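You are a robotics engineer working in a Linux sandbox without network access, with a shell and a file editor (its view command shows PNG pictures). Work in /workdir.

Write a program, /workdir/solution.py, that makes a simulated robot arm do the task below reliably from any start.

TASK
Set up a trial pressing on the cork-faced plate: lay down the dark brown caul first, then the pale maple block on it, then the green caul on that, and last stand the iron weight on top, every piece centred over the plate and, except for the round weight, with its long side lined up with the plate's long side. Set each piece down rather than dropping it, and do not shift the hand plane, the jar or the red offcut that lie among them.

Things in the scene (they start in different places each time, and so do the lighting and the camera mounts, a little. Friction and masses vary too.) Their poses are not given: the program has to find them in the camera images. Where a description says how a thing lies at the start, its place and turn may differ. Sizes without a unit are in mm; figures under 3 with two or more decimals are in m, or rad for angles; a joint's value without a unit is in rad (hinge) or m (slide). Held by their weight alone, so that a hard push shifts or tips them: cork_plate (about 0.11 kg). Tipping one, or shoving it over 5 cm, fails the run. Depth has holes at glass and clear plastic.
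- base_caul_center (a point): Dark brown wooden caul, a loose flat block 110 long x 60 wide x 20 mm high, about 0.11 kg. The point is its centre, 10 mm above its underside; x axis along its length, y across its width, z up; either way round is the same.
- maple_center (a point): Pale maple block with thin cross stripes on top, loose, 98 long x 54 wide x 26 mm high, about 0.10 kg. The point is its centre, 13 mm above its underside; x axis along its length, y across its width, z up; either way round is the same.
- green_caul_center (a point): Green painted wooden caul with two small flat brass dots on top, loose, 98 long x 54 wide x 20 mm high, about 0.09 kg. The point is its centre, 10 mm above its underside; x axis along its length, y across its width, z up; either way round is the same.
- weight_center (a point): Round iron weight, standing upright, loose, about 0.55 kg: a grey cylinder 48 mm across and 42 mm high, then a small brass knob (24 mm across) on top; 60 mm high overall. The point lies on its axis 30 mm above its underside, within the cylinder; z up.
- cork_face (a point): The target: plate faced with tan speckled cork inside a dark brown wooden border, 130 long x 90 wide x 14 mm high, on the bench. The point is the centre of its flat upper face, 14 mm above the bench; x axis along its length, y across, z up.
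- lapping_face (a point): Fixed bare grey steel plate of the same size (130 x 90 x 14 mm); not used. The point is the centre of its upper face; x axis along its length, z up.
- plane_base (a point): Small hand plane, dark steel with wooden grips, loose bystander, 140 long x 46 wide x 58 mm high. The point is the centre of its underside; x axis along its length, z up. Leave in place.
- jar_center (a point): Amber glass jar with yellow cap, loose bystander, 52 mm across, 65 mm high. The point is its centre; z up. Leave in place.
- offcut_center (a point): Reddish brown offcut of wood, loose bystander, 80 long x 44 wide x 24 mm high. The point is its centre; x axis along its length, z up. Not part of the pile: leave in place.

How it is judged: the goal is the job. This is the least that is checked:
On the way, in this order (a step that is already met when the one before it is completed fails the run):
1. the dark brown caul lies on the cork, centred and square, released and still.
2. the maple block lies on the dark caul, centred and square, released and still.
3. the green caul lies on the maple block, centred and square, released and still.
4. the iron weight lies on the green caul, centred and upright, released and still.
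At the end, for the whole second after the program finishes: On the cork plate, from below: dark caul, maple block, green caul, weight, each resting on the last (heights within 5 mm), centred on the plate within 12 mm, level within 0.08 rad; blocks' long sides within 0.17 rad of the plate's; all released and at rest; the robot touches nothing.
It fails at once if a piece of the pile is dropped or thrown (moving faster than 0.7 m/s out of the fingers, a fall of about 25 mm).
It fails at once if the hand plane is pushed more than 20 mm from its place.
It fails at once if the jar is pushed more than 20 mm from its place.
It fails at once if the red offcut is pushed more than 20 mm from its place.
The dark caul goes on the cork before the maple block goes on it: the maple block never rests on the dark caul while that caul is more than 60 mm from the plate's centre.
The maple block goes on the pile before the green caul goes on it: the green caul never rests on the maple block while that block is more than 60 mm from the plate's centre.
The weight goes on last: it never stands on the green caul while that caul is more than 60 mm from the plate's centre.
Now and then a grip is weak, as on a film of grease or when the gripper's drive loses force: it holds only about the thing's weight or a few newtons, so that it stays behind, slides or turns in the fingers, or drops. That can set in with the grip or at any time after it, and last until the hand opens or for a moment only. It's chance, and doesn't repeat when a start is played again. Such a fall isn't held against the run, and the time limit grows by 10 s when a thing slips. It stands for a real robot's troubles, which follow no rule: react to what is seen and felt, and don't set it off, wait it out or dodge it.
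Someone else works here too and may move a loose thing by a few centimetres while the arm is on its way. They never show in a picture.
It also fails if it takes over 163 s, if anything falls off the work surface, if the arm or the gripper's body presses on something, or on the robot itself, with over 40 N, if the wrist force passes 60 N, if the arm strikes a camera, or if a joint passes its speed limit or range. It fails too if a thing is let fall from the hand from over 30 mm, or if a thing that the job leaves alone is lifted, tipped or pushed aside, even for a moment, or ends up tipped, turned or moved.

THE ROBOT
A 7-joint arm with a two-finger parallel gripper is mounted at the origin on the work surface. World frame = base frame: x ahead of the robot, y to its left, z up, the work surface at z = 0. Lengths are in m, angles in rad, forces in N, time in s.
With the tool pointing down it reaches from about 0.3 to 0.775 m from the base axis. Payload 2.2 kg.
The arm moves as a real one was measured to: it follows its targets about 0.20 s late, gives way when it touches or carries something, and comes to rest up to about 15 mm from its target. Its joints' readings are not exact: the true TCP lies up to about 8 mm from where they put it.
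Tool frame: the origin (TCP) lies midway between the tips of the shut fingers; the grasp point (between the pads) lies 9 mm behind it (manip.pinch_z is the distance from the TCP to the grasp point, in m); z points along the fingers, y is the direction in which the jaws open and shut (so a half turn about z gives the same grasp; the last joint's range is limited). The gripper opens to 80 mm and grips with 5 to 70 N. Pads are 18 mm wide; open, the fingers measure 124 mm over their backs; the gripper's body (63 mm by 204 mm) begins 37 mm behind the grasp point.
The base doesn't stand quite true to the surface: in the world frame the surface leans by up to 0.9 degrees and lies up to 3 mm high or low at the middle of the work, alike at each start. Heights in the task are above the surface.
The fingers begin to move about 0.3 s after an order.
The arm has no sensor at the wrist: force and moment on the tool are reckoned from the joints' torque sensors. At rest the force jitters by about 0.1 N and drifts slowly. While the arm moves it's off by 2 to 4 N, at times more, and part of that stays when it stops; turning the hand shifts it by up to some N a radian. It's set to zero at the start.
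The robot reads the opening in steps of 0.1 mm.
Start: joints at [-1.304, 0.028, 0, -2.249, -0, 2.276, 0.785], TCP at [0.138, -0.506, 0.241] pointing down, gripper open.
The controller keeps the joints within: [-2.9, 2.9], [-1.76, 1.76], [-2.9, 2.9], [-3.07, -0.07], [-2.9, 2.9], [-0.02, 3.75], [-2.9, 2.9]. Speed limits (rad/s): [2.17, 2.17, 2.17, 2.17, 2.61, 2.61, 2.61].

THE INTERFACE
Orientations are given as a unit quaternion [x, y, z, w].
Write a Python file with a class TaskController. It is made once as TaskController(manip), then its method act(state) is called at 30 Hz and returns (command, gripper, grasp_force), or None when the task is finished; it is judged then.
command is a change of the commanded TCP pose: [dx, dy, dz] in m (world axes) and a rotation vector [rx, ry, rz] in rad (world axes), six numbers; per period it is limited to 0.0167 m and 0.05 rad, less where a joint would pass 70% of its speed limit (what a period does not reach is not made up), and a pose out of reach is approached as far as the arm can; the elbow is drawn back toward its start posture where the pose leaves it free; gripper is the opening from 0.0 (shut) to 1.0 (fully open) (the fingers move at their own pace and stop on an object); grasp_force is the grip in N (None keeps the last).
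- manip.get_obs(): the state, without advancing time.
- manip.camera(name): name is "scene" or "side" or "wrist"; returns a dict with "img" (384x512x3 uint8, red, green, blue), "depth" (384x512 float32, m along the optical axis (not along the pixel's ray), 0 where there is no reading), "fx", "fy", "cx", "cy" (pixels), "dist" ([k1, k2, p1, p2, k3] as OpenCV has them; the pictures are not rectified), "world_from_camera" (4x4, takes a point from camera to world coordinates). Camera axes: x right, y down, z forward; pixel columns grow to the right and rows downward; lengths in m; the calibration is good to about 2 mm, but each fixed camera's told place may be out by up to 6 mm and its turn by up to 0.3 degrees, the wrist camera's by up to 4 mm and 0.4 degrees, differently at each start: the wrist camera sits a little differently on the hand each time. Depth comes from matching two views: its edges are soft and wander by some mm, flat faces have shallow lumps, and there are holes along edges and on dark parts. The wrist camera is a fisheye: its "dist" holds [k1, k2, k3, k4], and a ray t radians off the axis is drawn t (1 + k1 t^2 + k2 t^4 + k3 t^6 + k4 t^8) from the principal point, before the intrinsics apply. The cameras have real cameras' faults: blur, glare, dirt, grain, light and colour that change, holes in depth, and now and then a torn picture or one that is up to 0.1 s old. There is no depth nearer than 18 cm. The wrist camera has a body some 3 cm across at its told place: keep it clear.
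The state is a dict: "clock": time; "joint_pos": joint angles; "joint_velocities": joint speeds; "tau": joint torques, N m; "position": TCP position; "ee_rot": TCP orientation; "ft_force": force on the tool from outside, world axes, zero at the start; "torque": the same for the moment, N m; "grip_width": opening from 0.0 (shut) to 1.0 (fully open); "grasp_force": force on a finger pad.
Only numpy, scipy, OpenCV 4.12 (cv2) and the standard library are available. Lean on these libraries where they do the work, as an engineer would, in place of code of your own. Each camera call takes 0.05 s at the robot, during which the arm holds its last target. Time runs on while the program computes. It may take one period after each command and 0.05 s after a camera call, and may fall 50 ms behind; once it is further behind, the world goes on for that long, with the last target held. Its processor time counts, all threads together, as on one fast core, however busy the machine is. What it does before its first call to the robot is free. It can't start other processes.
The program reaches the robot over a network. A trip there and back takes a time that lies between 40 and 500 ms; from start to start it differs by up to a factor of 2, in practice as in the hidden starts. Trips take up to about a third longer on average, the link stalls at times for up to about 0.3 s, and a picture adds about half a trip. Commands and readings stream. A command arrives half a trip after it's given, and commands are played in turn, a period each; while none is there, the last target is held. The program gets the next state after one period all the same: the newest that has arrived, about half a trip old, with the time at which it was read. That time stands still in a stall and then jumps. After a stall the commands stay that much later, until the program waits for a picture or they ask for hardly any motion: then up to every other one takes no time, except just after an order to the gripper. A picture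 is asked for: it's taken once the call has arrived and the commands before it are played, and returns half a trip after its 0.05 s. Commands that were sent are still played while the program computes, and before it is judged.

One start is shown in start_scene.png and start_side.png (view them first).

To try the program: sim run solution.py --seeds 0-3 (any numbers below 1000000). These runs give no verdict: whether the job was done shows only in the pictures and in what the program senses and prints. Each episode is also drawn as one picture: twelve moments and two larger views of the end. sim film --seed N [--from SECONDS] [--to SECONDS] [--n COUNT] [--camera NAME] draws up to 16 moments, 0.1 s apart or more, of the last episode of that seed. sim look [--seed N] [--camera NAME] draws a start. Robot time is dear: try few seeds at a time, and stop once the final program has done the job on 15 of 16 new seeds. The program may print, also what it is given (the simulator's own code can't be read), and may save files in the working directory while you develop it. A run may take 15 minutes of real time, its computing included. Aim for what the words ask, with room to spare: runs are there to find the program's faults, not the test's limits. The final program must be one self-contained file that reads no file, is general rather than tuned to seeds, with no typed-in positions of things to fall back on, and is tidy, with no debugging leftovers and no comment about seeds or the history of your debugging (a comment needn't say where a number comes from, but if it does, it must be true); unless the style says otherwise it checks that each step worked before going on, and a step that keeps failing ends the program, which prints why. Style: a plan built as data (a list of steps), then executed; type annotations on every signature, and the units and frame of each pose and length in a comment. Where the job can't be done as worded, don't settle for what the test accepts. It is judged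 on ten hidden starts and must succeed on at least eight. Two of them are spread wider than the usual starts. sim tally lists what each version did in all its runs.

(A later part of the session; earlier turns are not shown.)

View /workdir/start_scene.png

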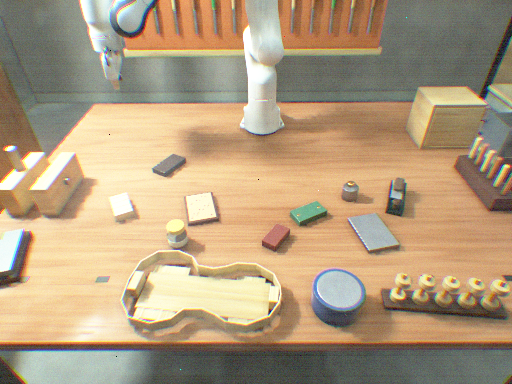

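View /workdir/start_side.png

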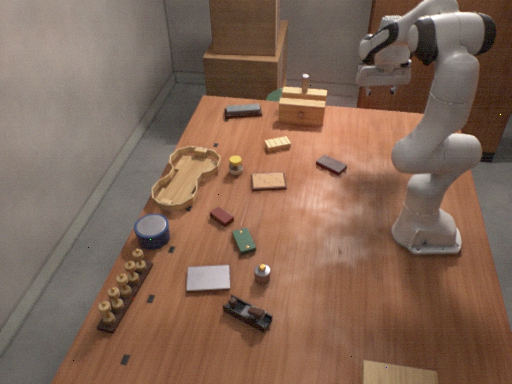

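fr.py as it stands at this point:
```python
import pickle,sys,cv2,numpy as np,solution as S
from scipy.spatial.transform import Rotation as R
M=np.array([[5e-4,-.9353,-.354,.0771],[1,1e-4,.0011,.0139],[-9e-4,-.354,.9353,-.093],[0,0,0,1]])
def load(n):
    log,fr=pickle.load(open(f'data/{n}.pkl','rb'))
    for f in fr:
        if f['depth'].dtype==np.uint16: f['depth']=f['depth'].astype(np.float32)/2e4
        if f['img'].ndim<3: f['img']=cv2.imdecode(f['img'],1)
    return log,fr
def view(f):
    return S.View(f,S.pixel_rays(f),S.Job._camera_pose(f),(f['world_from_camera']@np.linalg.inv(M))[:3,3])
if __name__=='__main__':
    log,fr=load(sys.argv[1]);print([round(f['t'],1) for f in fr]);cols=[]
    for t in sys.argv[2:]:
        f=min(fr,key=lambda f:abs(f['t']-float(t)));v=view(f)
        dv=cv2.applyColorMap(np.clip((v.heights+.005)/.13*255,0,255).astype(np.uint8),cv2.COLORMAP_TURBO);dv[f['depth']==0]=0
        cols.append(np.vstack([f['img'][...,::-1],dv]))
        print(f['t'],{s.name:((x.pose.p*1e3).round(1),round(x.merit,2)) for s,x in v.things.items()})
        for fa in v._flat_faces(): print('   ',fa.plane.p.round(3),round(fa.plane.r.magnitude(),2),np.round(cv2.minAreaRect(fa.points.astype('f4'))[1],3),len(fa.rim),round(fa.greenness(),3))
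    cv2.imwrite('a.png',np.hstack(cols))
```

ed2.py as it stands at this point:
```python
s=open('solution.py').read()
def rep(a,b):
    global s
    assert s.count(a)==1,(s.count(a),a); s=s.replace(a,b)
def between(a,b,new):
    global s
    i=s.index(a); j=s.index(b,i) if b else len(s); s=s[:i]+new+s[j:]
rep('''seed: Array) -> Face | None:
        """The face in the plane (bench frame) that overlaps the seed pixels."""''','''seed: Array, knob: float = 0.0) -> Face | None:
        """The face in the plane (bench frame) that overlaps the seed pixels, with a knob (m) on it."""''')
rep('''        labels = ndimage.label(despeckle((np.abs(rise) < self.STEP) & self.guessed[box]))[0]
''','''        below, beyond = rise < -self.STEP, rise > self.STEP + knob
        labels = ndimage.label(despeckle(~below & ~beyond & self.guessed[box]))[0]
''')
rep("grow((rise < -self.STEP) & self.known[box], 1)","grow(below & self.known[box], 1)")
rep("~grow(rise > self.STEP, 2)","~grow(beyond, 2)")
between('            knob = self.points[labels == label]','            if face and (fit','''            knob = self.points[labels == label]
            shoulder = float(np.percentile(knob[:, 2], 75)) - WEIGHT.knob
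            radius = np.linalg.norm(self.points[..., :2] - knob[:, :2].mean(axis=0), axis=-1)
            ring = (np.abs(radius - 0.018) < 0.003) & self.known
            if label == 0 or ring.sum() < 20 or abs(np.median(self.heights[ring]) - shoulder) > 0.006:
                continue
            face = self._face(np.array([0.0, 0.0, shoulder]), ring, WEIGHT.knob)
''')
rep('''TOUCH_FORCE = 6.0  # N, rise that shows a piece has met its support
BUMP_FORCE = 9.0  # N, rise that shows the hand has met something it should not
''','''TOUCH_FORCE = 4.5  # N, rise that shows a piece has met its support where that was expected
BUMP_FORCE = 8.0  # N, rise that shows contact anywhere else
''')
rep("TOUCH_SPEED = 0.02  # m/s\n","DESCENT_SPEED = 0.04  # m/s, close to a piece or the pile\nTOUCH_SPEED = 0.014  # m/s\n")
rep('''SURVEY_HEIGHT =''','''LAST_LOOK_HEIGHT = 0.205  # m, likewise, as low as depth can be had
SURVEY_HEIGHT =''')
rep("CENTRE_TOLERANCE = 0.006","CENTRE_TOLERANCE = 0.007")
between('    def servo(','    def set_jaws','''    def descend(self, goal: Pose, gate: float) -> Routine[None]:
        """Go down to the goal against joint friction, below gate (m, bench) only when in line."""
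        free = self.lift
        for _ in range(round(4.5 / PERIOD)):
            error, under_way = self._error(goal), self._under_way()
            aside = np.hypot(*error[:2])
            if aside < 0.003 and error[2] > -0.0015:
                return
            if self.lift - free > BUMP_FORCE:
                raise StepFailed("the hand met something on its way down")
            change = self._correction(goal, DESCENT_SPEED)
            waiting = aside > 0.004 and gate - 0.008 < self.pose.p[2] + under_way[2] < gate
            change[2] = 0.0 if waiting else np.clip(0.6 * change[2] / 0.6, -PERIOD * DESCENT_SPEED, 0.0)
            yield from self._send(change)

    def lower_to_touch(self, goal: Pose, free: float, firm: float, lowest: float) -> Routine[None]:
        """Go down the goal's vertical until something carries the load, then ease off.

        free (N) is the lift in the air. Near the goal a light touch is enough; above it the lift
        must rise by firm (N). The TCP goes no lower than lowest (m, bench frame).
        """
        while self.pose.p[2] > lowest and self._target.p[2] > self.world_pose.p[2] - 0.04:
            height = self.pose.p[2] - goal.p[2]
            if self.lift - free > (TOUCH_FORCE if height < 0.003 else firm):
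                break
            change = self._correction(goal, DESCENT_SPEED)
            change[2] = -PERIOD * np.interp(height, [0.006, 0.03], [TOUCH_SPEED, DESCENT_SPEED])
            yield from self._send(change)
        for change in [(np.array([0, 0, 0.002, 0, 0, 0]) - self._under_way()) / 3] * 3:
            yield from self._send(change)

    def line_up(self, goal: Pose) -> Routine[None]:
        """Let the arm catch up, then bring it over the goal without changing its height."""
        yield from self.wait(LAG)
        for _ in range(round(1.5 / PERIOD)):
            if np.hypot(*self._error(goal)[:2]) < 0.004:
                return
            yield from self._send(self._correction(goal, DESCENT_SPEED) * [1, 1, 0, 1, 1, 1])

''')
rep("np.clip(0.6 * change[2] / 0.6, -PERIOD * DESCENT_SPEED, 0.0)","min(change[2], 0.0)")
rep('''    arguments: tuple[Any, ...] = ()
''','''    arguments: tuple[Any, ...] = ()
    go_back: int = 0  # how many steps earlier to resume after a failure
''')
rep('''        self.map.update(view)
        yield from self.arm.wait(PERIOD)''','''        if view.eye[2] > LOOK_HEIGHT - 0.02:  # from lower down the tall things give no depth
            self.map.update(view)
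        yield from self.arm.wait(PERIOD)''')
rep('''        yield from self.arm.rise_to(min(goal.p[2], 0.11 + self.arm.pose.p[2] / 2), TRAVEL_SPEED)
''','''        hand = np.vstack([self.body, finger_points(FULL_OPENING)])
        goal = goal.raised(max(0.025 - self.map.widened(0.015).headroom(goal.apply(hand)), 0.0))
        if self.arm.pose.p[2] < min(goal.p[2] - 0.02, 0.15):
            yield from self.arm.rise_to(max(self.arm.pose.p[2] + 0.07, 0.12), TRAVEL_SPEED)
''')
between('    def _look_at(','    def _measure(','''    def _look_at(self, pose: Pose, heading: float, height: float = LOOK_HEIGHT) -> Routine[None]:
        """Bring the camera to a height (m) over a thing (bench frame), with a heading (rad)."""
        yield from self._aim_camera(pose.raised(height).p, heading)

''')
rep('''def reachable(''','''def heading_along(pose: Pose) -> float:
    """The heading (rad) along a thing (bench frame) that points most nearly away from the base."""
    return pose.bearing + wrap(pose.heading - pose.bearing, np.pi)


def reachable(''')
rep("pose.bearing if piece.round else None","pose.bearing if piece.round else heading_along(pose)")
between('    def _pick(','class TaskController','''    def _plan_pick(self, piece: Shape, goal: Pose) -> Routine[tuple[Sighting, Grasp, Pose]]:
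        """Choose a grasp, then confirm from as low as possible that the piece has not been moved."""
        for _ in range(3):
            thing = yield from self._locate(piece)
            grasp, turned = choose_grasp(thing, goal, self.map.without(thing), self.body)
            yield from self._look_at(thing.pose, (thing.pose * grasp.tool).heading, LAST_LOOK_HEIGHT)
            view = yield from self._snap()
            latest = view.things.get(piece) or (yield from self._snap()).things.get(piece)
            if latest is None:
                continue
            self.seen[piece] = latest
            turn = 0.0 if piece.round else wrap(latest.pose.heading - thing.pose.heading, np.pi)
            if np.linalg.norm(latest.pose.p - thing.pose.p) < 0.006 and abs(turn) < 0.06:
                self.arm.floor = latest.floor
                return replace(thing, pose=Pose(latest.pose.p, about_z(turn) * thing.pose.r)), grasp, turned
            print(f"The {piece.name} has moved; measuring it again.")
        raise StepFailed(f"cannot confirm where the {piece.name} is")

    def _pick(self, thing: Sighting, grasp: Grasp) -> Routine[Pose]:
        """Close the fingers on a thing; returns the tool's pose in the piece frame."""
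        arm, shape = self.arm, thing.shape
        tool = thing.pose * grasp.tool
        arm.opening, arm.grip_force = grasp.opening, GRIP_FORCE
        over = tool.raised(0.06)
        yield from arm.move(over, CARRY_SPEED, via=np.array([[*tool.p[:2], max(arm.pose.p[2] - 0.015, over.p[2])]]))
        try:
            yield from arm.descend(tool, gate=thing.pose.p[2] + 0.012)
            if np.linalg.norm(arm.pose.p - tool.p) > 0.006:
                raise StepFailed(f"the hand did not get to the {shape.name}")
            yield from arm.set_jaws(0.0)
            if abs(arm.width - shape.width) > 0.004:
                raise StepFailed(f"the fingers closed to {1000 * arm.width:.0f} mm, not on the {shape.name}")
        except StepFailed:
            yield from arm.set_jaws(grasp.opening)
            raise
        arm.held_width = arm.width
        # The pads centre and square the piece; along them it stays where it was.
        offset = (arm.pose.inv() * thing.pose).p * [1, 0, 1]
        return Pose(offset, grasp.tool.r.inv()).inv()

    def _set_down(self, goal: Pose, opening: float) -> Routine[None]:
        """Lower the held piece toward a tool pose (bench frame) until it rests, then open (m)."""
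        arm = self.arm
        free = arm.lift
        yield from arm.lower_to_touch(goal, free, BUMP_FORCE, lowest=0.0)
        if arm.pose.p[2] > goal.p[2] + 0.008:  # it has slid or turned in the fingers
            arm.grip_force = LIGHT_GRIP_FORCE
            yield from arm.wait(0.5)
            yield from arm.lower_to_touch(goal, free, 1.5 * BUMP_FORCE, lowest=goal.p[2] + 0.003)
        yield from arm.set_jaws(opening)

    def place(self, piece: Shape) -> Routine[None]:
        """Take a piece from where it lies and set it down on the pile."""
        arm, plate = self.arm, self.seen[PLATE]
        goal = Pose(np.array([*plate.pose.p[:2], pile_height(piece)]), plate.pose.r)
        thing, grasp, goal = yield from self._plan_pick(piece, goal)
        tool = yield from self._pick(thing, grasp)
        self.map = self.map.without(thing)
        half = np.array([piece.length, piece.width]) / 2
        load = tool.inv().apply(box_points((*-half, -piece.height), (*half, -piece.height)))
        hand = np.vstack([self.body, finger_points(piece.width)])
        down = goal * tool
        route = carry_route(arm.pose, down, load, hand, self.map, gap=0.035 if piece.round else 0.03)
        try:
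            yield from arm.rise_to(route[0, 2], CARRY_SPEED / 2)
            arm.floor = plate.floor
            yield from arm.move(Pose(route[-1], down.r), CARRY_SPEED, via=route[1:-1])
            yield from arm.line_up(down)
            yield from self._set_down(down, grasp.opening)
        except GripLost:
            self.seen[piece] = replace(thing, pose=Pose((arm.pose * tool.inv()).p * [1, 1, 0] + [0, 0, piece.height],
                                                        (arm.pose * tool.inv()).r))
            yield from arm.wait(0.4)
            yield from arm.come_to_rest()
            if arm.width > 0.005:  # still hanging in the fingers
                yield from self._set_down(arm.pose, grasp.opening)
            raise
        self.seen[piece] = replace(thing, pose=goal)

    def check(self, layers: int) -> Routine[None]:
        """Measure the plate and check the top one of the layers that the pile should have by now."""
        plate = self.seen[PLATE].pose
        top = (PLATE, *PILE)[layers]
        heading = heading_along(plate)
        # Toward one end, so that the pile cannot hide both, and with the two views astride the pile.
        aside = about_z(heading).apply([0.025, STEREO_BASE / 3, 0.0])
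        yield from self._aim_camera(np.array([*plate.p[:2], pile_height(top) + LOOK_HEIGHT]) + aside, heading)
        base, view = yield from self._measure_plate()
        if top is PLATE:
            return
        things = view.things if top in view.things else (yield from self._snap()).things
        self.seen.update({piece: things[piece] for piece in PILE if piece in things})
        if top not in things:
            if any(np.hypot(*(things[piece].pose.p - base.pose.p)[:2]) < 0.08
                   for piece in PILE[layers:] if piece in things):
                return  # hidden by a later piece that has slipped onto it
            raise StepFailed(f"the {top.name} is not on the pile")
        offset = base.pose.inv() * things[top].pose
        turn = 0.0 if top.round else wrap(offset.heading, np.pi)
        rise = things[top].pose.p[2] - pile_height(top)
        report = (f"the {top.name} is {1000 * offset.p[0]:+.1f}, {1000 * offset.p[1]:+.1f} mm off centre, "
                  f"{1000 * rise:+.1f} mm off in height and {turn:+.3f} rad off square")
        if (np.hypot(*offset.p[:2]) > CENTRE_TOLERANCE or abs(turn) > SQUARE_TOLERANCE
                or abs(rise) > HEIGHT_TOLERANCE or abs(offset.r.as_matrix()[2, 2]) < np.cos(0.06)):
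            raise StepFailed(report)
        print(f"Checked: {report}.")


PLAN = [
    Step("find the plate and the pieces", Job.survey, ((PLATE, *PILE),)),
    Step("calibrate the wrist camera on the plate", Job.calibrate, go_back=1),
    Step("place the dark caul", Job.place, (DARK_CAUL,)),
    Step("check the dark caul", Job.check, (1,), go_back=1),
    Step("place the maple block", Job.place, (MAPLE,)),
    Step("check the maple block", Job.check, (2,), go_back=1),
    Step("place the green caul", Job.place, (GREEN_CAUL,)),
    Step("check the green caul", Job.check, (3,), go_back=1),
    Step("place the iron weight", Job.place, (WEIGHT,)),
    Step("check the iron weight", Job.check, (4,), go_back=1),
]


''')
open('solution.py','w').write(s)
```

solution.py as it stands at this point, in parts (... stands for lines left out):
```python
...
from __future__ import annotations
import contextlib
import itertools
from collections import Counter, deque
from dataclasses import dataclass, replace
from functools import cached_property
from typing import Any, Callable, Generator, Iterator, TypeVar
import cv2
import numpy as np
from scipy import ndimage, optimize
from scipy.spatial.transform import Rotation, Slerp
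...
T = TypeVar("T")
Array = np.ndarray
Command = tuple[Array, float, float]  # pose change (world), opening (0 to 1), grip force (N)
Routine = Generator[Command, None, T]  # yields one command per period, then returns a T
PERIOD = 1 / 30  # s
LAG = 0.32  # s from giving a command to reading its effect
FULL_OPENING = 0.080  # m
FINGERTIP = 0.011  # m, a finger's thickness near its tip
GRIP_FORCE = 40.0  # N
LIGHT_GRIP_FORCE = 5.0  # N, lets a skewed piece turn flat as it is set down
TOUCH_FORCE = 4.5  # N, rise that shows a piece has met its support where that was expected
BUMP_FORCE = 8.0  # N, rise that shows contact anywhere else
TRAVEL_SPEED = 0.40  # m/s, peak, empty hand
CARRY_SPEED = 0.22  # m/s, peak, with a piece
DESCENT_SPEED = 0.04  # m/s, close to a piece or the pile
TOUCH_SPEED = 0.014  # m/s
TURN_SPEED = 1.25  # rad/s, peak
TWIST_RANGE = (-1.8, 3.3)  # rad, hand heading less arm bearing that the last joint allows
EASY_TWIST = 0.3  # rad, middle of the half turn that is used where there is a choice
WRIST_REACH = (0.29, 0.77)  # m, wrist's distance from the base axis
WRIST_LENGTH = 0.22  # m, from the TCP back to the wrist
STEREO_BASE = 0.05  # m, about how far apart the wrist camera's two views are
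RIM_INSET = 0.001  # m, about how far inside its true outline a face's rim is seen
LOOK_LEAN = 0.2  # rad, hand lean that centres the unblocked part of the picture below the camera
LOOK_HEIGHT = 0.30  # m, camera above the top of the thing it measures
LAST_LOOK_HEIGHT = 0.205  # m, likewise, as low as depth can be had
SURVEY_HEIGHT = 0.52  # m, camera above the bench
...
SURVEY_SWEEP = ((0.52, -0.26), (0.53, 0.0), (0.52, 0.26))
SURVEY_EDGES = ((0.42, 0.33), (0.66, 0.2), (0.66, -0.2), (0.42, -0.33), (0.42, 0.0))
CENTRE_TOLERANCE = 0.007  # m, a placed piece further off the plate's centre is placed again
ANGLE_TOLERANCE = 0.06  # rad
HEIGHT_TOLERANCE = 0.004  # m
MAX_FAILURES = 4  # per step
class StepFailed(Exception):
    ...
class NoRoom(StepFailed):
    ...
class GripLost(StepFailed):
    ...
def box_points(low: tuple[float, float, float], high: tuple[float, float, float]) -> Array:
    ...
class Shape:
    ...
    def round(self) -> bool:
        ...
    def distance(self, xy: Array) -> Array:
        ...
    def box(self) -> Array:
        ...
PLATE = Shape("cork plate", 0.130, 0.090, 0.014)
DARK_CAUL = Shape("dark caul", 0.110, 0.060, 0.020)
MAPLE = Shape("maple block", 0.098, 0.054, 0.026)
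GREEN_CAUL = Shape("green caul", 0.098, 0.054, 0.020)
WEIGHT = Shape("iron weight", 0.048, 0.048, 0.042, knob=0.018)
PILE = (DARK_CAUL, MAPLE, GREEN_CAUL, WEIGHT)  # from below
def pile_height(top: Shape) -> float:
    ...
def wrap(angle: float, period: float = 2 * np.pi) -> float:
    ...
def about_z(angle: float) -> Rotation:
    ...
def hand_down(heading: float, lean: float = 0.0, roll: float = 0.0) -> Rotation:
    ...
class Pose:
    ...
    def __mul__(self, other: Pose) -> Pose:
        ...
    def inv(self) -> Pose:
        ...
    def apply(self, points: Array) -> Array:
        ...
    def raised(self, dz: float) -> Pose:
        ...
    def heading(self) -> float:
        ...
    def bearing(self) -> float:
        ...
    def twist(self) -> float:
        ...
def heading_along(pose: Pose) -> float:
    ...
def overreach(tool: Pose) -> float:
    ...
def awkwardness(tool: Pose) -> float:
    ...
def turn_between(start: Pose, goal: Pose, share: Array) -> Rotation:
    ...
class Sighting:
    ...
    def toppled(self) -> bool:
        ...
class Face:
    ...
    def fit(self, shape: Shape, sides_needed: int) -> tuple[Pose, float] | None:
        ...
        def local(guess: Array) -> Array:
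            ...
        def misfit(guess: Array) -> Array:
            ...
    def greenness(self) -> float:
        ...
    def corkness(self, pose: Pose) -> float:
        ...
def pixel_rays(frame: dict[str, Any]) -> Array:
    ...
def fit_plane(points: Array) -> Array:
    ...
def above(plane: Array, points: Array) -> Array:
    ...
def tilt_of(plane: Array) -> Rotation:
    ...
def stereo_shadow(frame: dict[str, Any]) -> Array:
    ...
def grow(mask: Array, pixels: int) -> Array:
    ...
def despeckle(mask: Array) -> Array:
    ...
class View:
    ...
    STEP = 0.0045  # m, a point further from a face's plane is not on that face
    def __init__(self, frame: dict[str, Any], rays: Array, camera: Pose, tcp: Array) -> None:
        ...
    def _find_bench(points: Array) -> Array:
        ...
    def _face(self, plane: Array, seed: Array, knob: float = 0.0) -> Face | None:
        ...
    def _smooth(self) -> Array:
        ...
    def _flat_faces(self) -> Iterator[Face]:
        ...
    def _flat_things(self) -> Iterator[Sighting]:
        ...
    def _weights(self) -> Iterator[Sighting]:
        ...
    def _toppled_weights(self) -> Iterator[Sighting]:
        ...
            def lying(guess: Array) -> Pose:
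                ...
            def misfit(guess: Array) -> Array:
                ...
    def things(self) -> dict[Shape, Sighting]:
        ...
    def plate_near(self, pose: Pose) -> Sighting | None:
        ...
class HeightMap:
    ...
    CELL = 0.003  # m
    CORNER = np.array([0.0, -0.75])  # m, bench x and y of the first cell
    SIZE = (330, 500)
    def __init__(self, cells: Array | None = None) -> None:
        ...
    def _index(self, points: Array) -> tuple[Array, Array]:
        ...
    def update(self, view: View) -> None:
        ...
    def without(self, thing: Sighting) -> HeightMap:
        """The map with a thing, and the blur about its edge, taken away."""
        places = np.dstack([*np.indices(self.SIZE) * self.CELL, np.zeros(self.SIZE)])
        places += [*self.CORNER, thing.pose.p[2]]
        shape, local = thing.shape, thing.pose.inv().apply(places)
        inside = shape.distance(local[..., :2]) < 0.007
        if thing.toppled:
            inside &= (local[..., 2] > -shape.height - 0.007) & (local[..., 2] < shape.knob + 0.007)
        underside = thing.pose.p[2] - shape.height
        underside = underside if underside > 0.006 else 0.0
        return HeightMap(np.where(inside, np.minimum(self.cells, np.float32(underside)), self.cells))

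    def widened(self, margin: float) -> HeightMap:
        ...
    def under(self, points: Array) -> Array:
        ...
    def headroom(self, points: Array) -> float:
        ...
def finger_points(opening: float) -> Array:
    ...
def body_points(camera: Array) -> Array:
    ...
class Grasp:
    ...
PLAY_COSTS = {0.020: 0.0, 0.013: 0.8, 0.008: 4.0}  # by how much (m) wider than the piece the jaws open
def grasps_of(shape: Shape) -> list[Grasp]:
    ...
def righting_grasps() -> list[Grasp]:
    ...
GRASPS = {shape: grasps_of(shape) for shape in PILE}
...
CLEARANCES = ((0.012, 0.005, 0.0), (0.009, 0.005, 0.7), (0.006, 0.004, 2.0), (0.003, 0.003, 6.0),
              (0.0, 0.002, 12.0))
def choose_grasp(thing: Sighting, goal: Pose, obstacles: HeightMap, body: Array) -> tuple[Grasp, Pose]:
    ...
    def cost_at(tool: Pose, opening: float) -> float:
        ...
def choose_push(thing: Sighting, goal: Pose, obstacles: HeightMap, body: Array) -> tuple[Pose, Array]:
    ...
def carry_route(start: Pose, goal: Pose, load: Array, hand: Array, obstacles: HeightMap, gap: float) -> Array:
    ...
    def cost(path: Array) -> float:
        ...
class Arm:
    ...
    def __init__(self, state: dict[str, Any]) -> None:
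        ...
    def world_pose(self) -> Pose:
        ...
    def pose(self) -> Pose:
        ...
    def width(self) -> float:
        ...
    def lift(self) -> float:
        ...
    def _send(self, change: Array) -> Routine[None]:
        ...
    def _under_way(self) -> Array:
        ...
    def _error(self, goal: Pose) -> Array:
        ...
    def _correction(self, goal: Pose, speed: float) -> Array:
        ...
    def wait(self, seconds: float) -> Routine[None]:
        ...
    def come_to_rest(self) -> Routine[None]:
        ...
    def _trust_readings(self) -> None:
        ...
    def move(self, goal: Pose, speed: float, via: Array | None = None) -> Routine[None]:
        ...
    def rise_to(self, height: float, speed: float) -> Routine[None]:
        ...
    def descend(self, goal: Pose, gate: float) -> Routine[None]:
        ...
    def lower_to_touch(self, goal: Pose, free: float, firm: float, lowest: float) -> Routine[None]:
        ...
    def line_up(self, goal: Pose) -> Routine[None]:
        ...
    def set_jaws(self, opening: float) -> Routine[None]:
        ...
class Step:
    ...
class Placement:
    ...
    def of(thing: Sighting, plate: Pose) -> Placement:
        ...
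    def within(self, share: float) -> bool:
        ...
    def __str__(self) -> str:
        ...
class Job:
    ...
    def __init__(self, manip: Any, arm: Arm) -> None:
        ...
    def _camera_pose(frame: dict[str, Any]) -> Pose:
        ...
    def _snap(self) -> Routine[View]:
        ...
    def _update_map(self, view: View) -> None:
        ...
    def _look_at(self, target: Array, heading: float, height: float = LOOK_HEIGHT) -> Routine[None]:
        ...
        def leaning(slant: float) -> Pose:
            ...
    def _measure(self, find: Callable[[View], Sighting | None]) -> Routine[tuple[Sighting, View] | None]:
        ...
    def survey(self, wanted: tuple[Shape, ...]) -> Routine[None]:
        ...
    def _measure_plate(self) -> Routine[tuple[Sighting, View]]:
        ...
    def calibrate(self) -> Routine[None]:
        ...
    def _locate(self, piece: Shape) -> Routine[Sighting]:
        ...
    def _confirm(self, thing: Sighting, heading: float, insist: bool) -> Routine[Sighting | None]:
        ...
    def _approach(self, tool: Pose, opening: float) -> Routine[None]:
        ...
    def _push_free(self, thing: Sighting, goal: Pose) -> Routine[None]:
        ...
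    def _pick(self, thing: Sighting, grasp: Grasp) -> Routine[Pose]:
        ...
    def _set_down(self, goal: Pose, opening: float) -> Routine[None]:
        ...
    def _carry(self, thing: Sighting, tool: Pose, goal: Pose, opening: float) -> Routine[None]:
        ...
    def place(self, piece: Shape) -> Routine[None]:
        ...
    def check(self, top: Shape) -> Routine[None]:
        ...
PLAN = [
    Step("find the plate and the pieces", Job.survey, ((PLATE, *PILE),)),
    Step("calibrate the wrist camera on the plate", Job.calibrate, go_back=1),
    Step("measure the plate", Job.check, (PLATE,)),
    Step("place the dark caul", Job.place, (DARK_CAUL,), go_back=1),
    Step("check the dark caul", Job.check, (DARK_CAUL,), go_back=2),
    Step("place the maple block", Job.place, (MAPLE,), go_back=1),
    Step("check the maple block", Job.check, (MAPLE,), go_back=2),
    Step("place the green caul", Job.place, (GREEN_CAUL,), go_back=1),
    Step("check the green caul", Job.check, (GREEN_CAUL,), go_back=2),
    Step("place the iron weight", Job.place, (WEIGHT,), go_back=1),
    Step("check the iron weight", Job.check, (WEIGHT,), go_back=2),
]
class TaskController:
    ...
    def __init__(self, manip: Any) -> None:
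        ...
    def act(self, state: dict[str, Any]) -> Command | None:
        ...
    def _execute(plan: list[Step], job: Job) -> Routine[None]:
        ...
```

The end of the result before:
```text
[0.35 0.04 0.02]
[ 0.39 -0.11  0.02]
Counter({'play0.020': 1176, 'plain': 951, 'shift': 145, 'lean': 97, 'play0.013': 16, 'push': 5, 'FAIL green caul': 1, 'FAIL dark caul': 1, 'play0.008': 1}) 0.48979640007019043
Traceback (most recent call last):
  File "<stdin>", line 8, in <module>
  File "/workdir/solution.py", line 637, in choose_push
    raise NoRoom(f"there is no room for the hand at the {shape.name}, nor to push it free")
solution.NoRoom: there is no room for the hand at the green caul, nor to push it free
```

```bash
cd /workdir; cat > dbg.py <<'E'
from fr import *
import itertools
log,fr=load('rcf74');m=S.HeightMap()
for f in fr[1:-7]:
    v=view(f)
    if v.eye[2]>.28:m.update(v)
    if S.GREEN_CAUL in v.things: th=v.things[S.GREEN_CAUL]
    if S.MAPLE in v.things: mp=v.things[S.MAPLE].pose.raised(.02)
o=m.without(th);body=S.body_points(M[:3,3]);hand=np.vstack([body,S.finger_points(0.)]);block=th.pose.apply(th.shape.box())
cv2.imwrite('a.png',cv2.resize(cv2.applyColorMap((o.cells/.08*255).clip(0,255).astype('u1'),cv2.COLORMAP_TURBO)[120:270,210:360],None,fx=4,fy=4,interpolation=0))
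for way,side in itertools.product((1,-1),(1,-1)):
    st=th.pose*S.Pose(np.array([-way*.069,0,-.012]),S.hand_down(side*np.pi/2));al=th.pose.r.apply([way,0,0.])
    print(way,side,S.awkwardness(st),[(round(o.widened(.006).headroom(st.apply(hand)+al*k),3),round(float(o.widened(.012).under(block+al*k).max()),3),round(float(o.widened(.006).under(block+al*k).max()),3)) for k in (0,.02,.04,.06,.085)])
print(S.choose_push(th,mp,o,body))
E
python3 dbg.py 2>&1 | tail -12
```

View /workdir/a.png

```text
1 1 0.45733843966206844 [(0.008, 0.011, 0.011), (0.008, 0.011, 0.007), (0.008, 0.011, 0.0), (0.008, 0.011, 0.011), (0.008, 0.0, 0.0)]
1 -1 0.29210304235679346 [(0.008, 0.011, 0.011), (0.008, 0.011, 0.007), (0.008, 0.011, 0.0), (0.008, 0.011, 0.011), (0.008, 0.0, 0.0)]
-1 1 0.40984184327034817 [(0.008, 0.011, 0.011), (0.008, 0.011, 0.008), (0.008, 0.008, 0.007), (0.008, 0.008, 0.008), (0.008, 0.008, 0.0)]
-1 -1 0.33240378028006473 [(0.008, 0.011, 0.011), (0.008, 0.011, 0.008), (0.008, 0.008, 0.007), (0.008, 0.008, 0.008), (0.008, 0.008, 0.0)]
Traceback (most recent call last):
  File "/workdir/dbg.py", line 14, in <module>
    print(S.choose_push(th,mp,o,body))
          ~~~~~~~~~~~~~^^^^^^^^^^^^^^
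  File "/workdir/solution.py", line 637, in choose_push
    raise NoRoom(f"there is no room for the hand at the {shape.name}, nor to push it free")
solution.NoRoom: there is no room for the hand at the green caul, nor to push it free
```

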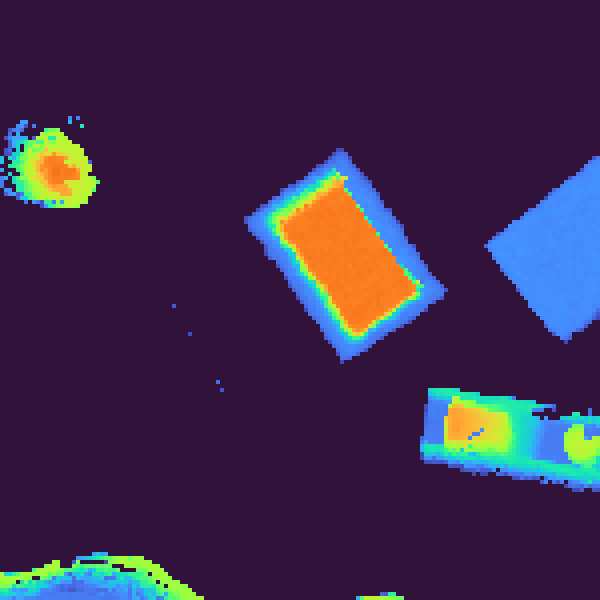

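```bash
cd /workdir; cat > ed11.py <<'E'
exec(open('ed2.py').read().split("rep('''seed")[0])
rep('''        return HeightMap(np.where(inside, np.minimum(self.cells, np.float32(underside)), self.cells))
''','''        cells = np.where(inside, np.minimum(self.cells, np.float32(underside)), self.cells)
        return HeightMap(cells * despeckle(cells > 0))
''')
open('solution.py','w').write(s)
E
python3 ed11.py; python3 dbg.py | tail -1
(cat solution.py patch.py force.py; echo "DROP={'iron weight':.135}") > devf.py; sim run devf.py --seeds 8
(cat solution.py patch.py force.py; echo "DROP={'green caul':.092}") > devf.py; sim run devf.py --seeds 7
```

```text
                            [-1.84889275e-32,  1.22464680e-16, -1.00000000e+00]]))), array([0.04238609, 0.02458494, 0.        ]))
seed 8: ran (131.5 s, 0.41 s of it while the program computed)
  peaks (forces smoothed over 0.04 s; joint_speed as a share of its limit): {'wrist_N': 6.3, 'joint_speed': 0.69}; upsets: ['base_caul was moved 16 mm at 20.6 s']
  printed:
      [14.6] mount err [2.6 3.  0.6] plate [ 390. -260.   14.]
      [20.1] grasp dark caul at [716.2  96.3  20.1] cost 0.0 tip [  0.   0. -13.] open 0.080 twist -0.19->0.78 merit 0.96
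    The dark caul is not where it was; measuring it again.
      [23.4] grasp dark caul at [725.3 109.1  20.1] cost 0.0 tip [  0.   0. -13.] open 0.080 twist -0.21->0.78 merit 0.97
      [24.8-28.8] held w 59.3 off [ -0.3   0.5 -12. ] F [7.3 1.8 1.2]
      [34.5-36.0] touch err [ 0.9 -0.7 -0.2] dF 4.8
    The dark caul is 3.8 mm off centre, +0.1 mm off in height, -0.01 rad off square and 0.00 rad off level.
      [43.0] grasp maple block at [591.5 274.9  26.1] cost 0.0 tip [  0.   0. -13.] open 0.074 twist 1.69->0.78 merit 0.96
      [44.4-48.4] held w 53.4 off [  0.4  -0.5 -12. ] F [ 6.3 13.7  0.5]
      [54.2-56.0] touch err [ 2.3 -1.7 -0.6] dF 5.6
    The maple block is 3.0 mm off centre, +0.0 mm off in height, -0.00 rad off square and 0.00 rad off level.
      [62.3] grasp green caul at [ 625.7 -265.2   20.1] cost 0.0 tip [  0.   0. -13.] open 0.074 twist -0.64->0.78 merit 0.98
      [63.8-67.9] held w 53.4 off [  0.3   1.1 -12. ] F [ 2.8 -0.8  1.2]
      [70.6-72.3] touch err [-0.6  0.3  0.2] dF 5.2
    The green caul is 2.8 mm off centre, +0.0 mm off in height, -0.01 rad off square and 0.00 rad off level.
      [78.8] grasp iron weight at [413.5 381.7  42.1] cost 0.0 tip [  0.   0. -20.] open 0.068 twist 0.15->0.52 merit 0.89
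      [80.3-84.4] held w 46.7 off [ -0.5  -0.4 -19.1] F [10.   6.9  3. ]
      DROP 88.5083 [ 0.3811918  -0.12836682  0.08410191]
    90.4 s: could not place the iron weight: the piece slipped in the fingers
    92.8 s: could not check the green caul: the green caul is 8.8 mm off centre, +0.0 mm off in height, -0.02 rad off square and 0.00 rad off level
      [95.6] grasp green caul at [ 387.5 -263.4   80.1] cost 0.0 tip [  0.   0. -13.] open 0.074 twist 0.78->0.79 merit 0.94
      [97.0-101.0] held w 53.4 off [ -0.5  -0.4 -12. ] F [8.9 1.5 0.9]
      [102.0-103.7] touch err [ 1.1 -1.  -0.6] dF 5.9
    The green caul is 0.8 mm off centre, +0.0 mm off in height, -0.02 rad off square and 0.00 rad off level.
      [108.9] grasp iron weight at [ 369.1 -164.8   24. ] cost 1.2 tip [ -7.  -0. -25.] open 0.068 twist -0.70->1.59 merit 0.29
      [110.7-115.0] held w 46.7 off [-18.9   1.2 -17.4] F [0.1 4.5 4. ]
      [120.7-123.4] touch err [-0.1 -0.2 -8.9] dF 5.6
    The iron weight is 6.7 mm off centre, +0.1 mm off in height, +0.00 rad off square and 0.00 rad off level.
    130.0 s: the pressing is set up.
      log data/r7637.pkl
seed 8 drawn, picture: /workdir/pics/film_39_8.png
1 run
seed 7: ran (95.73 s, 0.37 s of it while the program computed)
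  peaks (forces smoothed over 0.04 s; joint_speed as a share of its limit): {'wrist_N': 6.32, 'joint_speed': 0.63}
  printed:
      [14.3] mount err [1.6 3.2 0.4] plate [552. 137.  14.]
      [20.1] grasp dark caul at [ 572.5 -302.6   20.1] cost 0.0 tip [  0.   0. -13.] open 0.080 twist 1.64->0.37 merit 0.99
      [21.6-25.6] held w 59.3 off [  0.1  -0.7 -12. ] F [-6.  -1.1  1.1]
      [29.6-31.8] touch err [ 0.8  0.5 -2.2] dF 4.6
    The dark caul is 2.1 mm off centre, +0.1 mm off in height, +0.01 rad off square and 0.00 rad off level.
      [37.3] grasp maple block at [346.  389.5  26.1] cost 0.0 tip [  0.   0. -13.] open 0.074 twist 0.81->0.37 merit 0.95
      [38.8-42.8] held w 53.4 off [ -0.5  -0.5 -12. ] F [-6.4 -3.4  0.1]
      [46.5-47.9] touch err [ 0.2 -1.1  0.4] dF 2.7
    The maple block is 2.9 mm off centre, +0.1 mm off in height, -0.00 rad off square and 0.00 rad off level.
      [54.0] grasp green caul at [648.2 -15.7  20.1] cost 0.0 tip [  0.   0. -13.] open 0.074 twist 0.94->0.37 merit 0.97
      [55.3-59.3] held w 53.4 off [ -0.4  -0.5 -12. ] F [-6.1 -0.2  0.7]
      DROP 60.9 [0.60915149 0.07356955 0.09064347]
    62.6 s: could not place the green caul: the piece slipped in the fingers
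      [66.7] grasp green caul at [555.8 135.7  80.1] cost 0.0 tip [  0.   0. -13.] open 0.074 twist 0.43->0.37 merit 0.93
      [68.0-72.1] held w 53.4 off [ -0.7   0.1 -11.9] F [-4.6  1.9  0.8]
      [73.5-75.5] touch err [ 0.7  0.6 -2.6] dF 6.5
    The green caul is 2.6 mm off centre, +0.2 mm off in height, +0.00 rad off square and 0.00 rad off level.
      [80.8] grasp iron weight at [487.5 -77.3  42.2] cost 0.0 tip [  0.   0. -20.] open 0.068 twist 0.15->0.36 merit 0.92
      [82.3-86.4] held w 46.4 off [ -0.7   0.2 -19. ] F [-4.5  1.5  4.3]
      [89.3-90.9] touch err [-2.  -0.7 -0.5] dF 1.5
    The iron weight is 3.0 mm off centre, +0.4 mm off in height, +0.00 rad off square and 0.00 rad off level.
    94.3 s: the pressing is set up.
      log data/ra9ab.pkl
seed 7 drawn, picture: /workdir/pics/film_40_7.png
1 run
```

```bash
cd /workdir; (cat solution.py patch.py; cat <<'E'
_cg2=choose_grasp; _once={DARK_CAUL,GREEN_CAUL}
def choose_grasp(thing,*a):
    if thing.shape in _once: _once.remove(thing.shape); raise NoRoom('forced')
    return _cg2(thing,*a)
E
) > devf.py; sim run devf.py --seeds 10; cat solution.py | head -330
```

```bash
cd /workdir; sed -n '331,760p' solution.py
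```

```bash
cd /workdir; sed -n '761,$p' solution.py
```

```text
seed 10: ran (110.65 s, 0.79 s of it while the program computed)
  peaks (forces smoothed over 0.04 s; joint_speed as a share of its limit): {'wrist_N': 6.56, 'joint_speed': 0.64}
  printed:
      [14.6] mount err [3.4 4.1 0.7] plate [593. 109.  14.]
      [21.1] grasp dark caul at [ 503.7 -164.3   20.1] cost 0.0 tip [  0.   0. -13.] open 0.080 twist 1.82->0.33 merit 0.96
    The dark caul is hemmed in; pushing it free.
      [32.7] grasp dark caul at [ 504.4 -154.6   20.1] cost 0.0 tip [  0.   0. -13.] open 0.080 twist 1.81->0.33 merit 1.00
      [34.2-38.1] held w 59.4 off [  0.4  -0.8 -12.3] F [ 2.3 -1.4  2.8]
      [41.5-43.3] touch err [ 3.   0.8 -0.1] dF 5.3
    The dark caul is 4.3 mm off centre, +0.2 mm off in height, -0.01 rad off square and 0.00 rad off level.
      [49.2] grasp maple block at [612.9 -74.4  26.1] cost 0.0 tip [  0.   0. -13.] open 0.074 twist -0.35->0.33 merit 0.97
      [50.6-54.5] held w 53.4 off [ -0.6   0.4 -12. ] F [-0.6 -0.9  1.1]
      [56.8-58.4] touch err [-3.4 -0.7  0.3] dF 2.8
    The maple block is 4.2 mm off centre, +0.1 mm off in height, +0.01 rad off square and 0.00 rad off level.
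      [64.2] grasp green caul at [473.6 -26.8  20.1] cost 0.0 tip [  0.   0. -13.] open 0.074 twist 0.90->0.33 merit 1.00
    The green caul is hemmed in; pushing it free.
      [75.4] grasp green caul at [475.7 -20.4  20.1] cost 0.0 tip [  0.   0. -13.] open 0.074 twist 0.88->0.33 merit 0.99
      [76.9-80.8] held w 53.4 off [  0.1  -1.2 -12.5] F [ 2.8 -2.6 -0.5]
      [83.8-86.0] touch err [ 1.1  0.2 -0.4] dF 5.4
    The green caul is 2.1 mm off centre, +0.2 mm off in height, +0.01 rad off square and 0.00 rad off level.
      [92.6] grasp iron weight at [ 540.3 -427.    42.1] cost 0.0 tip [  0.   0. -20.] open 0.068 twist 0.24->0.32 merit 0.93
      [94.3-98.2] held w 46.5 off [ -0.7   0.1 -19. ] F [ 0.  -2.4  0.8]
      [103.8-105.1] touch err [ 0.6 -0.1  0.6] dF 2.9
    The iron weight is 1.0 mm off centre, +0.2 mm off in height, +0.00 rad off square and 0.00 rad off level.
    109.2 s: the pressing is set up.
      log data/r1265.pkl
seed 10 drawn, picture: /workdir/pics/film_41_10.png
1 run
"""Stack a trial pressing on the cork plate: dark caul, maple block, green caul, iron weight.

Units: lengths in m, angles in rad, forces in N, times in s.
Frames:
  world  the robot's base frame, as the joint readings have it.
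  bench  world x and y, with z the height above the work surface.
  tool   origin at the TCP, z along the fingers, y along the jaws' travel, camera on the +x side.
  piece  origin at the centre of a thing's flat top (the weight's shoulder), x along it, z up.

Everything is measured in the wrist camera's depth pictures, each levelled on the bench it shows.
"""
from __future__ import annotations

import contextlib
import itertools
from collections import Counter, deque
from dataclasses import dataclass, replace
from functools import cached_property
from typing import Any, Callable, Generator, Iterator, TypeVar

import cv2
import numpy as np
from scipy import ndimage, optimize
from scipy.spatial.transform import Rotation, Slerp

cv2.setNumThreads(1)

T = TypeVar("T")
Array = np.ndarray
Command = tuple[Array, float, float]  # pose change (world), opening (0 to 1), grip force (N)
Routine = Generator[Command, None, T]  # yields one command per period, then returns a T

PERIOD = 1 / 30  # s
LAG = 0.32  # s from giving a command to reading its effect
FULL_OPENING = 0.080  # m
FINGERTIP = 0.011  # m, a finger's thickness near its tip
GRIP_FORCE = 40.0  # N
LIGHT_GRIP_FORCE = 5.0  # N, lets a skewed piece turn flat as it is set down
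TOUCH_FORCE = 4.5  # N, rise that shows a piece has met its support where that was expected
BUMP_FORCE = 8.0  # N, rise that shows contact anywhere else
TRAVEL_SPEED = 0.40  # m/s, peak, empty hand
CARRY_SPEED = 0.22  # m/s, peak, with a piece
DESCENT_SPEED = 0.04  # m/s, close to a piece or the pile
TOUCH_SPEED = 0.014  # m/s
TURN_SPEED = 1.25  # rad/s, peak
TWIST_RANGE = (-1.8, 3.3)  # rad, hand heading less arm bearing that the last joint allows
EASY_TWIST = 0.3  # rad, middle of the half turn that is used where there is a choice
WRIST_REACH = (0.29, 0.77)  # m, wrist's distance from the base axis
WRIST_LENGTH = 0.22  # m, from the TCP back to the wrist

STEREO_BASE = 0.05  # m, about how far apart the wrist camera's two views are
RIM_INSET = 0.001  # m, about how far inside its true outline a face's rim is seen
LOOK_LEAN = 0.2  # rad, hand lean that centres the unblocked part of the picture below the camera
LOOK_HEIGHT = 0.30  # m, camera above the top of the thing it measures
LAST_LOOK_HEIGHT = 0.205  # m, likewise, as low as depth can be had
SURVEY_HEIGHT = 0.52  # m, camera above the bench
# Places (world x, y in m) whose views together cover what the arm can reach.
SURVEY_SWEEP = ((0.52, -0.26), (0.53, 0.0), (0.52, 0.26))
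SURVEY_EDGES = ((0.42, 0.33), (0.66, 0.2), (0.66, -0.2), (0.42, -0.33), (0.42, 0.0))

CENTRE_TOLERANCE = 0.007  # m, a placed piece further off the plate's centre is placed again
ANGLE_TOLERANCE = 0.06  # rad
HEIGHT_TOLERANCE = 0.004  # m
MAX_FAILURES = 4  # per step


class StepFailed(Exception):
    """A step did not work; the message says why."""


class NoRoom(StepFailed):
    """The hand cannot get at a piece without touching something else."""


class GripLost(StepFailed):
    """The piece is no longer held as it was taken."""


# ---------------------------------------------------------------- things and poses

def box_points(low: tuple[float, float, float], high: tuple[float, float, float]) -> Array:
    """Points (m) at most 8 mm apart on the surface of the box between two corners (m)."""
    axes = [np.linspace(a, b, int(abs(b - a) / 0.008) + 2) for a, b in zip(low, high)]
    grid = np.stack(np.meshgrid(*axes), axis=-1).reshape(-1, 3)
    return grid[(np.isclose(grid, low) | np.isclose(grid, high)).any(axis=1)]


@dataclass(frozen=True)
class Shape:
    """A thing's outline and the height of its flat top above its underside, in m."""

    name: str
    length: float
    width: float
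    height: float
    knob: float = 0.0  # m, height of the knob on a round thing

    @property
    def round(self) -> bool:
        return self.knob > 0

    def distance(self, xy: Array) -> Array:
        """Signed distance (m) outside the outline of points xy (m, piece frame)."""
        if self.round:
            return np.linalg.norm(xy, axis=-1) - self.width / 2
        return (np.abs(xy) - [self.length / 2, self.width / 2]).max(axis=-1)

    def box(self) -> Array:
        """Points (m, piece frame) on the box round it, without the knob."""
        return box_points((-self.length / 2, -self.width / 2, -self.height), (self.length / 2, self.width / 2, 0.0))


PLATE = Shape("cork plate", 0.130, 0.090, 0.014)
DARK_CAUL = Shape("dark caul", 0.110, 0.060, 0.020)
MAPLE = Shape("maple block", 0.098, 0.054, 0.026)
GREEN_CAUL = Shape("green caul", 0.098, 0.054, 0.020)
WEIGHT = Shape("iron weight", 0.048, 0.048, 0.042, knob=0.018)
PILE = (DARK_CAUL, MAPLE, GREEN_CAUL, WEIGHT)  # from below


def pile_height(top: Shape) -> float:
    """Height (m, bench frame) of the flat top of the plate, or of a piece when it is in the pile."""
    layers = (PLATE, *PILE)
    return sum(shape.height for shape in layers[:layers.index(top) + 1])


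def wrap(angle: float, period: float = 2 * np.pi) -> float:
    """The angle (rad) brought within half a period of zero."""
    return (angle + period / 2) % period - period / 2


def about_z(angle: float) -> Rotation:
    return Rotation.from_euler("z", angle)


def hand_down(heading: float, lean: float = 0.0, roll: float = 0.0) -> Rotation:
    """Tool pointing down, x along heading, tips swung toward +x by lean, rolled about x (all rad)."""
    return Rotation.from_euler("ZYX", [heading, -lean, np.pi + roll])


@dataclass(frozen=True)
class Pose:
    """Position p (m) and orientation r of one frame in another."""

    p: Array
    r: Rotation

    def __mul__(self, other: Pose) -> Pose:
        return Pose(self.apply(other.p), self.r * other.r)

    def inv(self) -> Pose:
        return Pose(-self.r.inv().apply(self.p), self.r.inv())

    def apply(self, points: Array) -> Array:
        return points @ self.r.as_matrix().T + self.p

    def raised(self, dz: float) -> Pose:
        """The pose moved up by dz (m)."""
        return Pose(self.p + [0.0, 0.0, dz], self.r)

    @property
    def heading(self) -> float:
        """Direction (rad) of the x axis seen from above."""
        x_axis = self.r.apply([1.0, 0.0, 0.0])
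        return float(np.arctan2(x_axis[1], x_axis[0]))

    @property
    def bearing(self) -> float:
        """Direction (rad) of the position from the robot's base."""
        return float(np.arctan2(self.p[1], self.p[0]))

    @property
    def twist(self) -> float:
        """Heading less bearing (rad), unwrapped about the middle of the last joint's range."""
        return wrap(self.heading - self.bearing - np.pi / 4) + np.pi / 4


def heading_along(pose: Pose) -> float:
    """Of the two headings (rad) along a thing (bench frame), the one that is easier on the wrist."""
    easy = pose.bearing + EASY_TWIST
    return easy + wrap(pose.heading - easy, np.pi)


def overreach(tool: Pose) -> float:
    """How far (m) a tool pose (bench frame) puts the wrist outside its reach."""
    radius = np.hypot(*tool.apply(np.array([0.0, 0.0, -WRIST_LENGTH]))[:2])
    return float(max(WRIST_REACH[0] - radius, radius - WRIST_REACH[1], 0.0))


def awkwardness(tool: Pose) -> float:
    """Cost of a low tool pose (bench frame) to the arm's joints; infinite if they cannot take it."""
    wrist = tool.apply(np.array([0.0, 0.0, -WRIST_LENGTH]))
    outward, sideways, _ = (about_z(-np.arctan2(wrist[1], wrist[0])) * tool.r).apply([0.0, 0.0, 1.0])
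    twist = tool.twist + 1.5 * sideways  # a sideways slant uses up some of the last joint's range
    if overreach(tool) > 0 or not TWIST_RANGE[0] < twist < TWIST_RANGE[1]:
        return np.inf
    # A hand in line with the forearm makes the elbow swing about.
    forearm_slant = 1.75 * np.hypot(*wrist[:2]) - 0.5  # rad from the vertical
    return 0.15 * (twist - EASY_TWIST) ** 2 + 10 * max(outward + 0.7 * abs(sideways) - forearm_slant, 0.0)


def turn_between(start: Pose, goal: Pose, share: Array) -> Rotation:
    """Tool orientations at each share (0 to 1) of the way, turning inside the last joint's range."""
    headings = [pose.bearing + pose.twist for pose in (start, goal)]
    leans = Rotation.concatenate([about_z(-h) * pose.r for h, pose in zip(headings, (start, goal))])
    turns = Rotation.from_rotvec(np.outer(np.interp(share, [0, 1], headings), [0, 0, 1]))
    return turns * Slerp([0, 1], leans)(np.clip(share, 0, 1))


# ---------------------------------------------------------------- seeing

@dataclass(frozen=True)
class Sighting:
    """A thing as measured in one picture."""

    shape: Shape
    pose: Pose  # piece frame in the bench frame
    floor: float  # m, world z of the bench from where the picture was taken
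    merit: float  # higher is surer

    @property
    def toppled(self) -> bool:
        """Whether it lies on its side; its x axis then points up."""
        return self.pose.r.as_matrix()[2, 2] < 0.5


@dataclass(frozen=True)
class Face:
    """The flat top of something in one picture."""

    plane: Pose  # a frame in the face, z along its normal, in the bench frame
    points: Array  # m, x and y in that frame
    colours: Array  # RGB at those points
    rim: Array  # m, x and y in that frame of the points where the face ends in a drop

    def fit(self, shape: Shape, sides_needed: int) -> tuple[Pose, float] | None:
        """Pose (bench frame) of the outline that fits the rim, and how well it fits (1 at best)."""
        centre, size, degrees = cv2.minAreaRect(self.points.astype(np.float32))
        if len(self.rim) < 30 or abs(min(size) - shape.width) > 0.02 or abs(max(size) - shape.length) > 0.025:
            return None

        def local(guess: Array) -> Array:
            cos, sin = np.cos(guess[2]), np.sin(guess[2])
            return (self.rim - guess[:2]) @ np.array([[cos, -sin], [sin, cos]])

        def misfit(guess: Array) -> Array:
            """Each rim point's distance (m) from the swollen outline, then the swell itself."""
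            return np.r_[shape.distance(local(guess)) + RIM_INSET - guess[3], guess[3]]

        start = [*centre, np.radians(degrees + 90 * (size[0] < size[1])), 0.0]  # x, y, turn, swell
        guess = optimize.least_squares(misfit, start, loss="cauchy", f_scale=0.0012,
                                       x_scale=[1, 1, 20, 1], max_nfev=25).x
        on_outline = np.abs(misfit(guess)[:-1]) < 0.002
        scaled = local(guess)[on_outline] / [shape.length, shape.width]
        side = np.round(np.arctan2(scaled[:, 1], scaled[:, 0]) / (np.pi / 2)).astype(int) % 4
        sides = np.bincount(side, minlength=4) > 0.05 * len(self.rim)
        pinned = sides[::2].any() and sides[1::2].any() and sides.sum() >= sides_needed
        if not pinned or on_outline.mean() < 0.7 or abs(guess[3]) > 0.0027:
            return None
        merit = on_outline.mean() * sides.mean() - 100 * abs(guess[3])
        return self.plane * Pose(np.array([*guess[:2], 0.0]), about_z(guess[2])), float(merit)

    def greenness(self) -> float:
        red, green, _ = np.median(self.colours, axis=0)
        return float((green - red) / (green + red + 1))

    def corkness(self, pose: Pose) -> float:
        """How far a plate at pose (bench frame) is tan inside a dark border; about 0 for steel."""
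        points = (pose.inv() * self.plane).apply(np.c_[self.points, np.zeros(len(self.points))])
        inset = -PLATE.distance(points[:, :2])
        if not np.any(inset > 0.012) or not np.any(inset < 0.005):
            return 0.0
        inner = np.median(self.colours[inset > 0.012], axis=0) + 1
        border = np.median(self.colours[inset < 0.005], axis=0) + 1
        return float(1 - border[1] / inner[1] + (inner[0] - inner[2]) / (inner[0] + inner[2]))


def pixel_rays(frame: dict[str, Any]) -> Array:
    """Each pixel's ray (camera frame, z = 1) of the fisheye wrist camera."""
    rows, columns = frame["depth"].shape
    pixels = np.dstack(np.meshgrid(np.arange(columns), np.arange(rows))).astype(np.float32)
    matrix = np.array([[frame["fx"], 0, frame["cx"]], [0, frame["fy"], frame["cy"]], [0, 0, 1]])
    xy = cv2.fisheye.undistortPoints(pixels.reshape(-1, 1, 2), matrix, np.asarray(frame["dist"], float))
    return np.dstack([xy.reshape(rows, columns, 2), np.ones((rows, columns))]).astype(np.float32)


def fit_plane(points: Array) -> Array:
    """Least-squares a, b, c of z = a x + b y + c through points (m)."""
    return np.linalg.lstsq(np.c_[points[:, :2], np.ones(len(points))], points[:, 2], rcond=None)[0]


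def above(plane: Array, points: Array) -> Array:
    """Height (m) of points above the plane z = a x + b y + c."""
    return points[..., 2] - plane[0] * points[..., 0] - plane[1] * points[..., 1] - plane[2]


def tilt_of(plane: Array) -> Rotation:
    """The least rotation that takes z to the plane's normal."""
    return Rotation.align_vectors([[-plane[0], -plane[1], 1.0]], [[0.0, 0.0, 1.0]])[0]


def stereo_shadow(frame: dict[str, Any]) -> Array:
    """The holes that near things cast to their left, which show an edge as surely as a reading."""
    depth = frame["depth"]
    columns = np.arange(depth.shape[1])
    left = np.maximum.accumulate(np.where(depth > 0, columns, 0), axis=1)
    right = np.minimum.accumulate(np.where(depth > 0, columns, columns[-1])[:, ::-1], axis=1)[:, ::-1]
    far, near = (np.maximum(np.take_along_axis(depth, end, axis=1), 0.1) for end in (left, right))
    width = frame["fx"] * STEREO_BASE * (1 / near - 1 / far)
    return (depth == 0) & (near > 0.1) & (far - near > 0.01) & (right - left < 1.3 * width + 4)


def grow(mask: Array, pixels: int) -> Array:
    return cv2.dilate(mask.astype(np.uint8), np.ones((2 * pixels + 1,) * 2, np.uint8)) > 0


def despeckle(mask: Array) -> Array:
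    return grow(~grow(~mask, 1), 1)


class View:
    """One wrist picture as points in the bench frame."""

    STEP = 0.0045  # m, a point further from a face's plane is not on that face

    def __init__(self, frame: dict[str, Any], rays: Array, camera: Pose, tcp: Array) -> None:
        """camera and tcp (m) are in the world frame."""
        self.image = frame["img"]
        valid = frame["depth"] > 0
        coarse = np.s_[::6, ::6]
```

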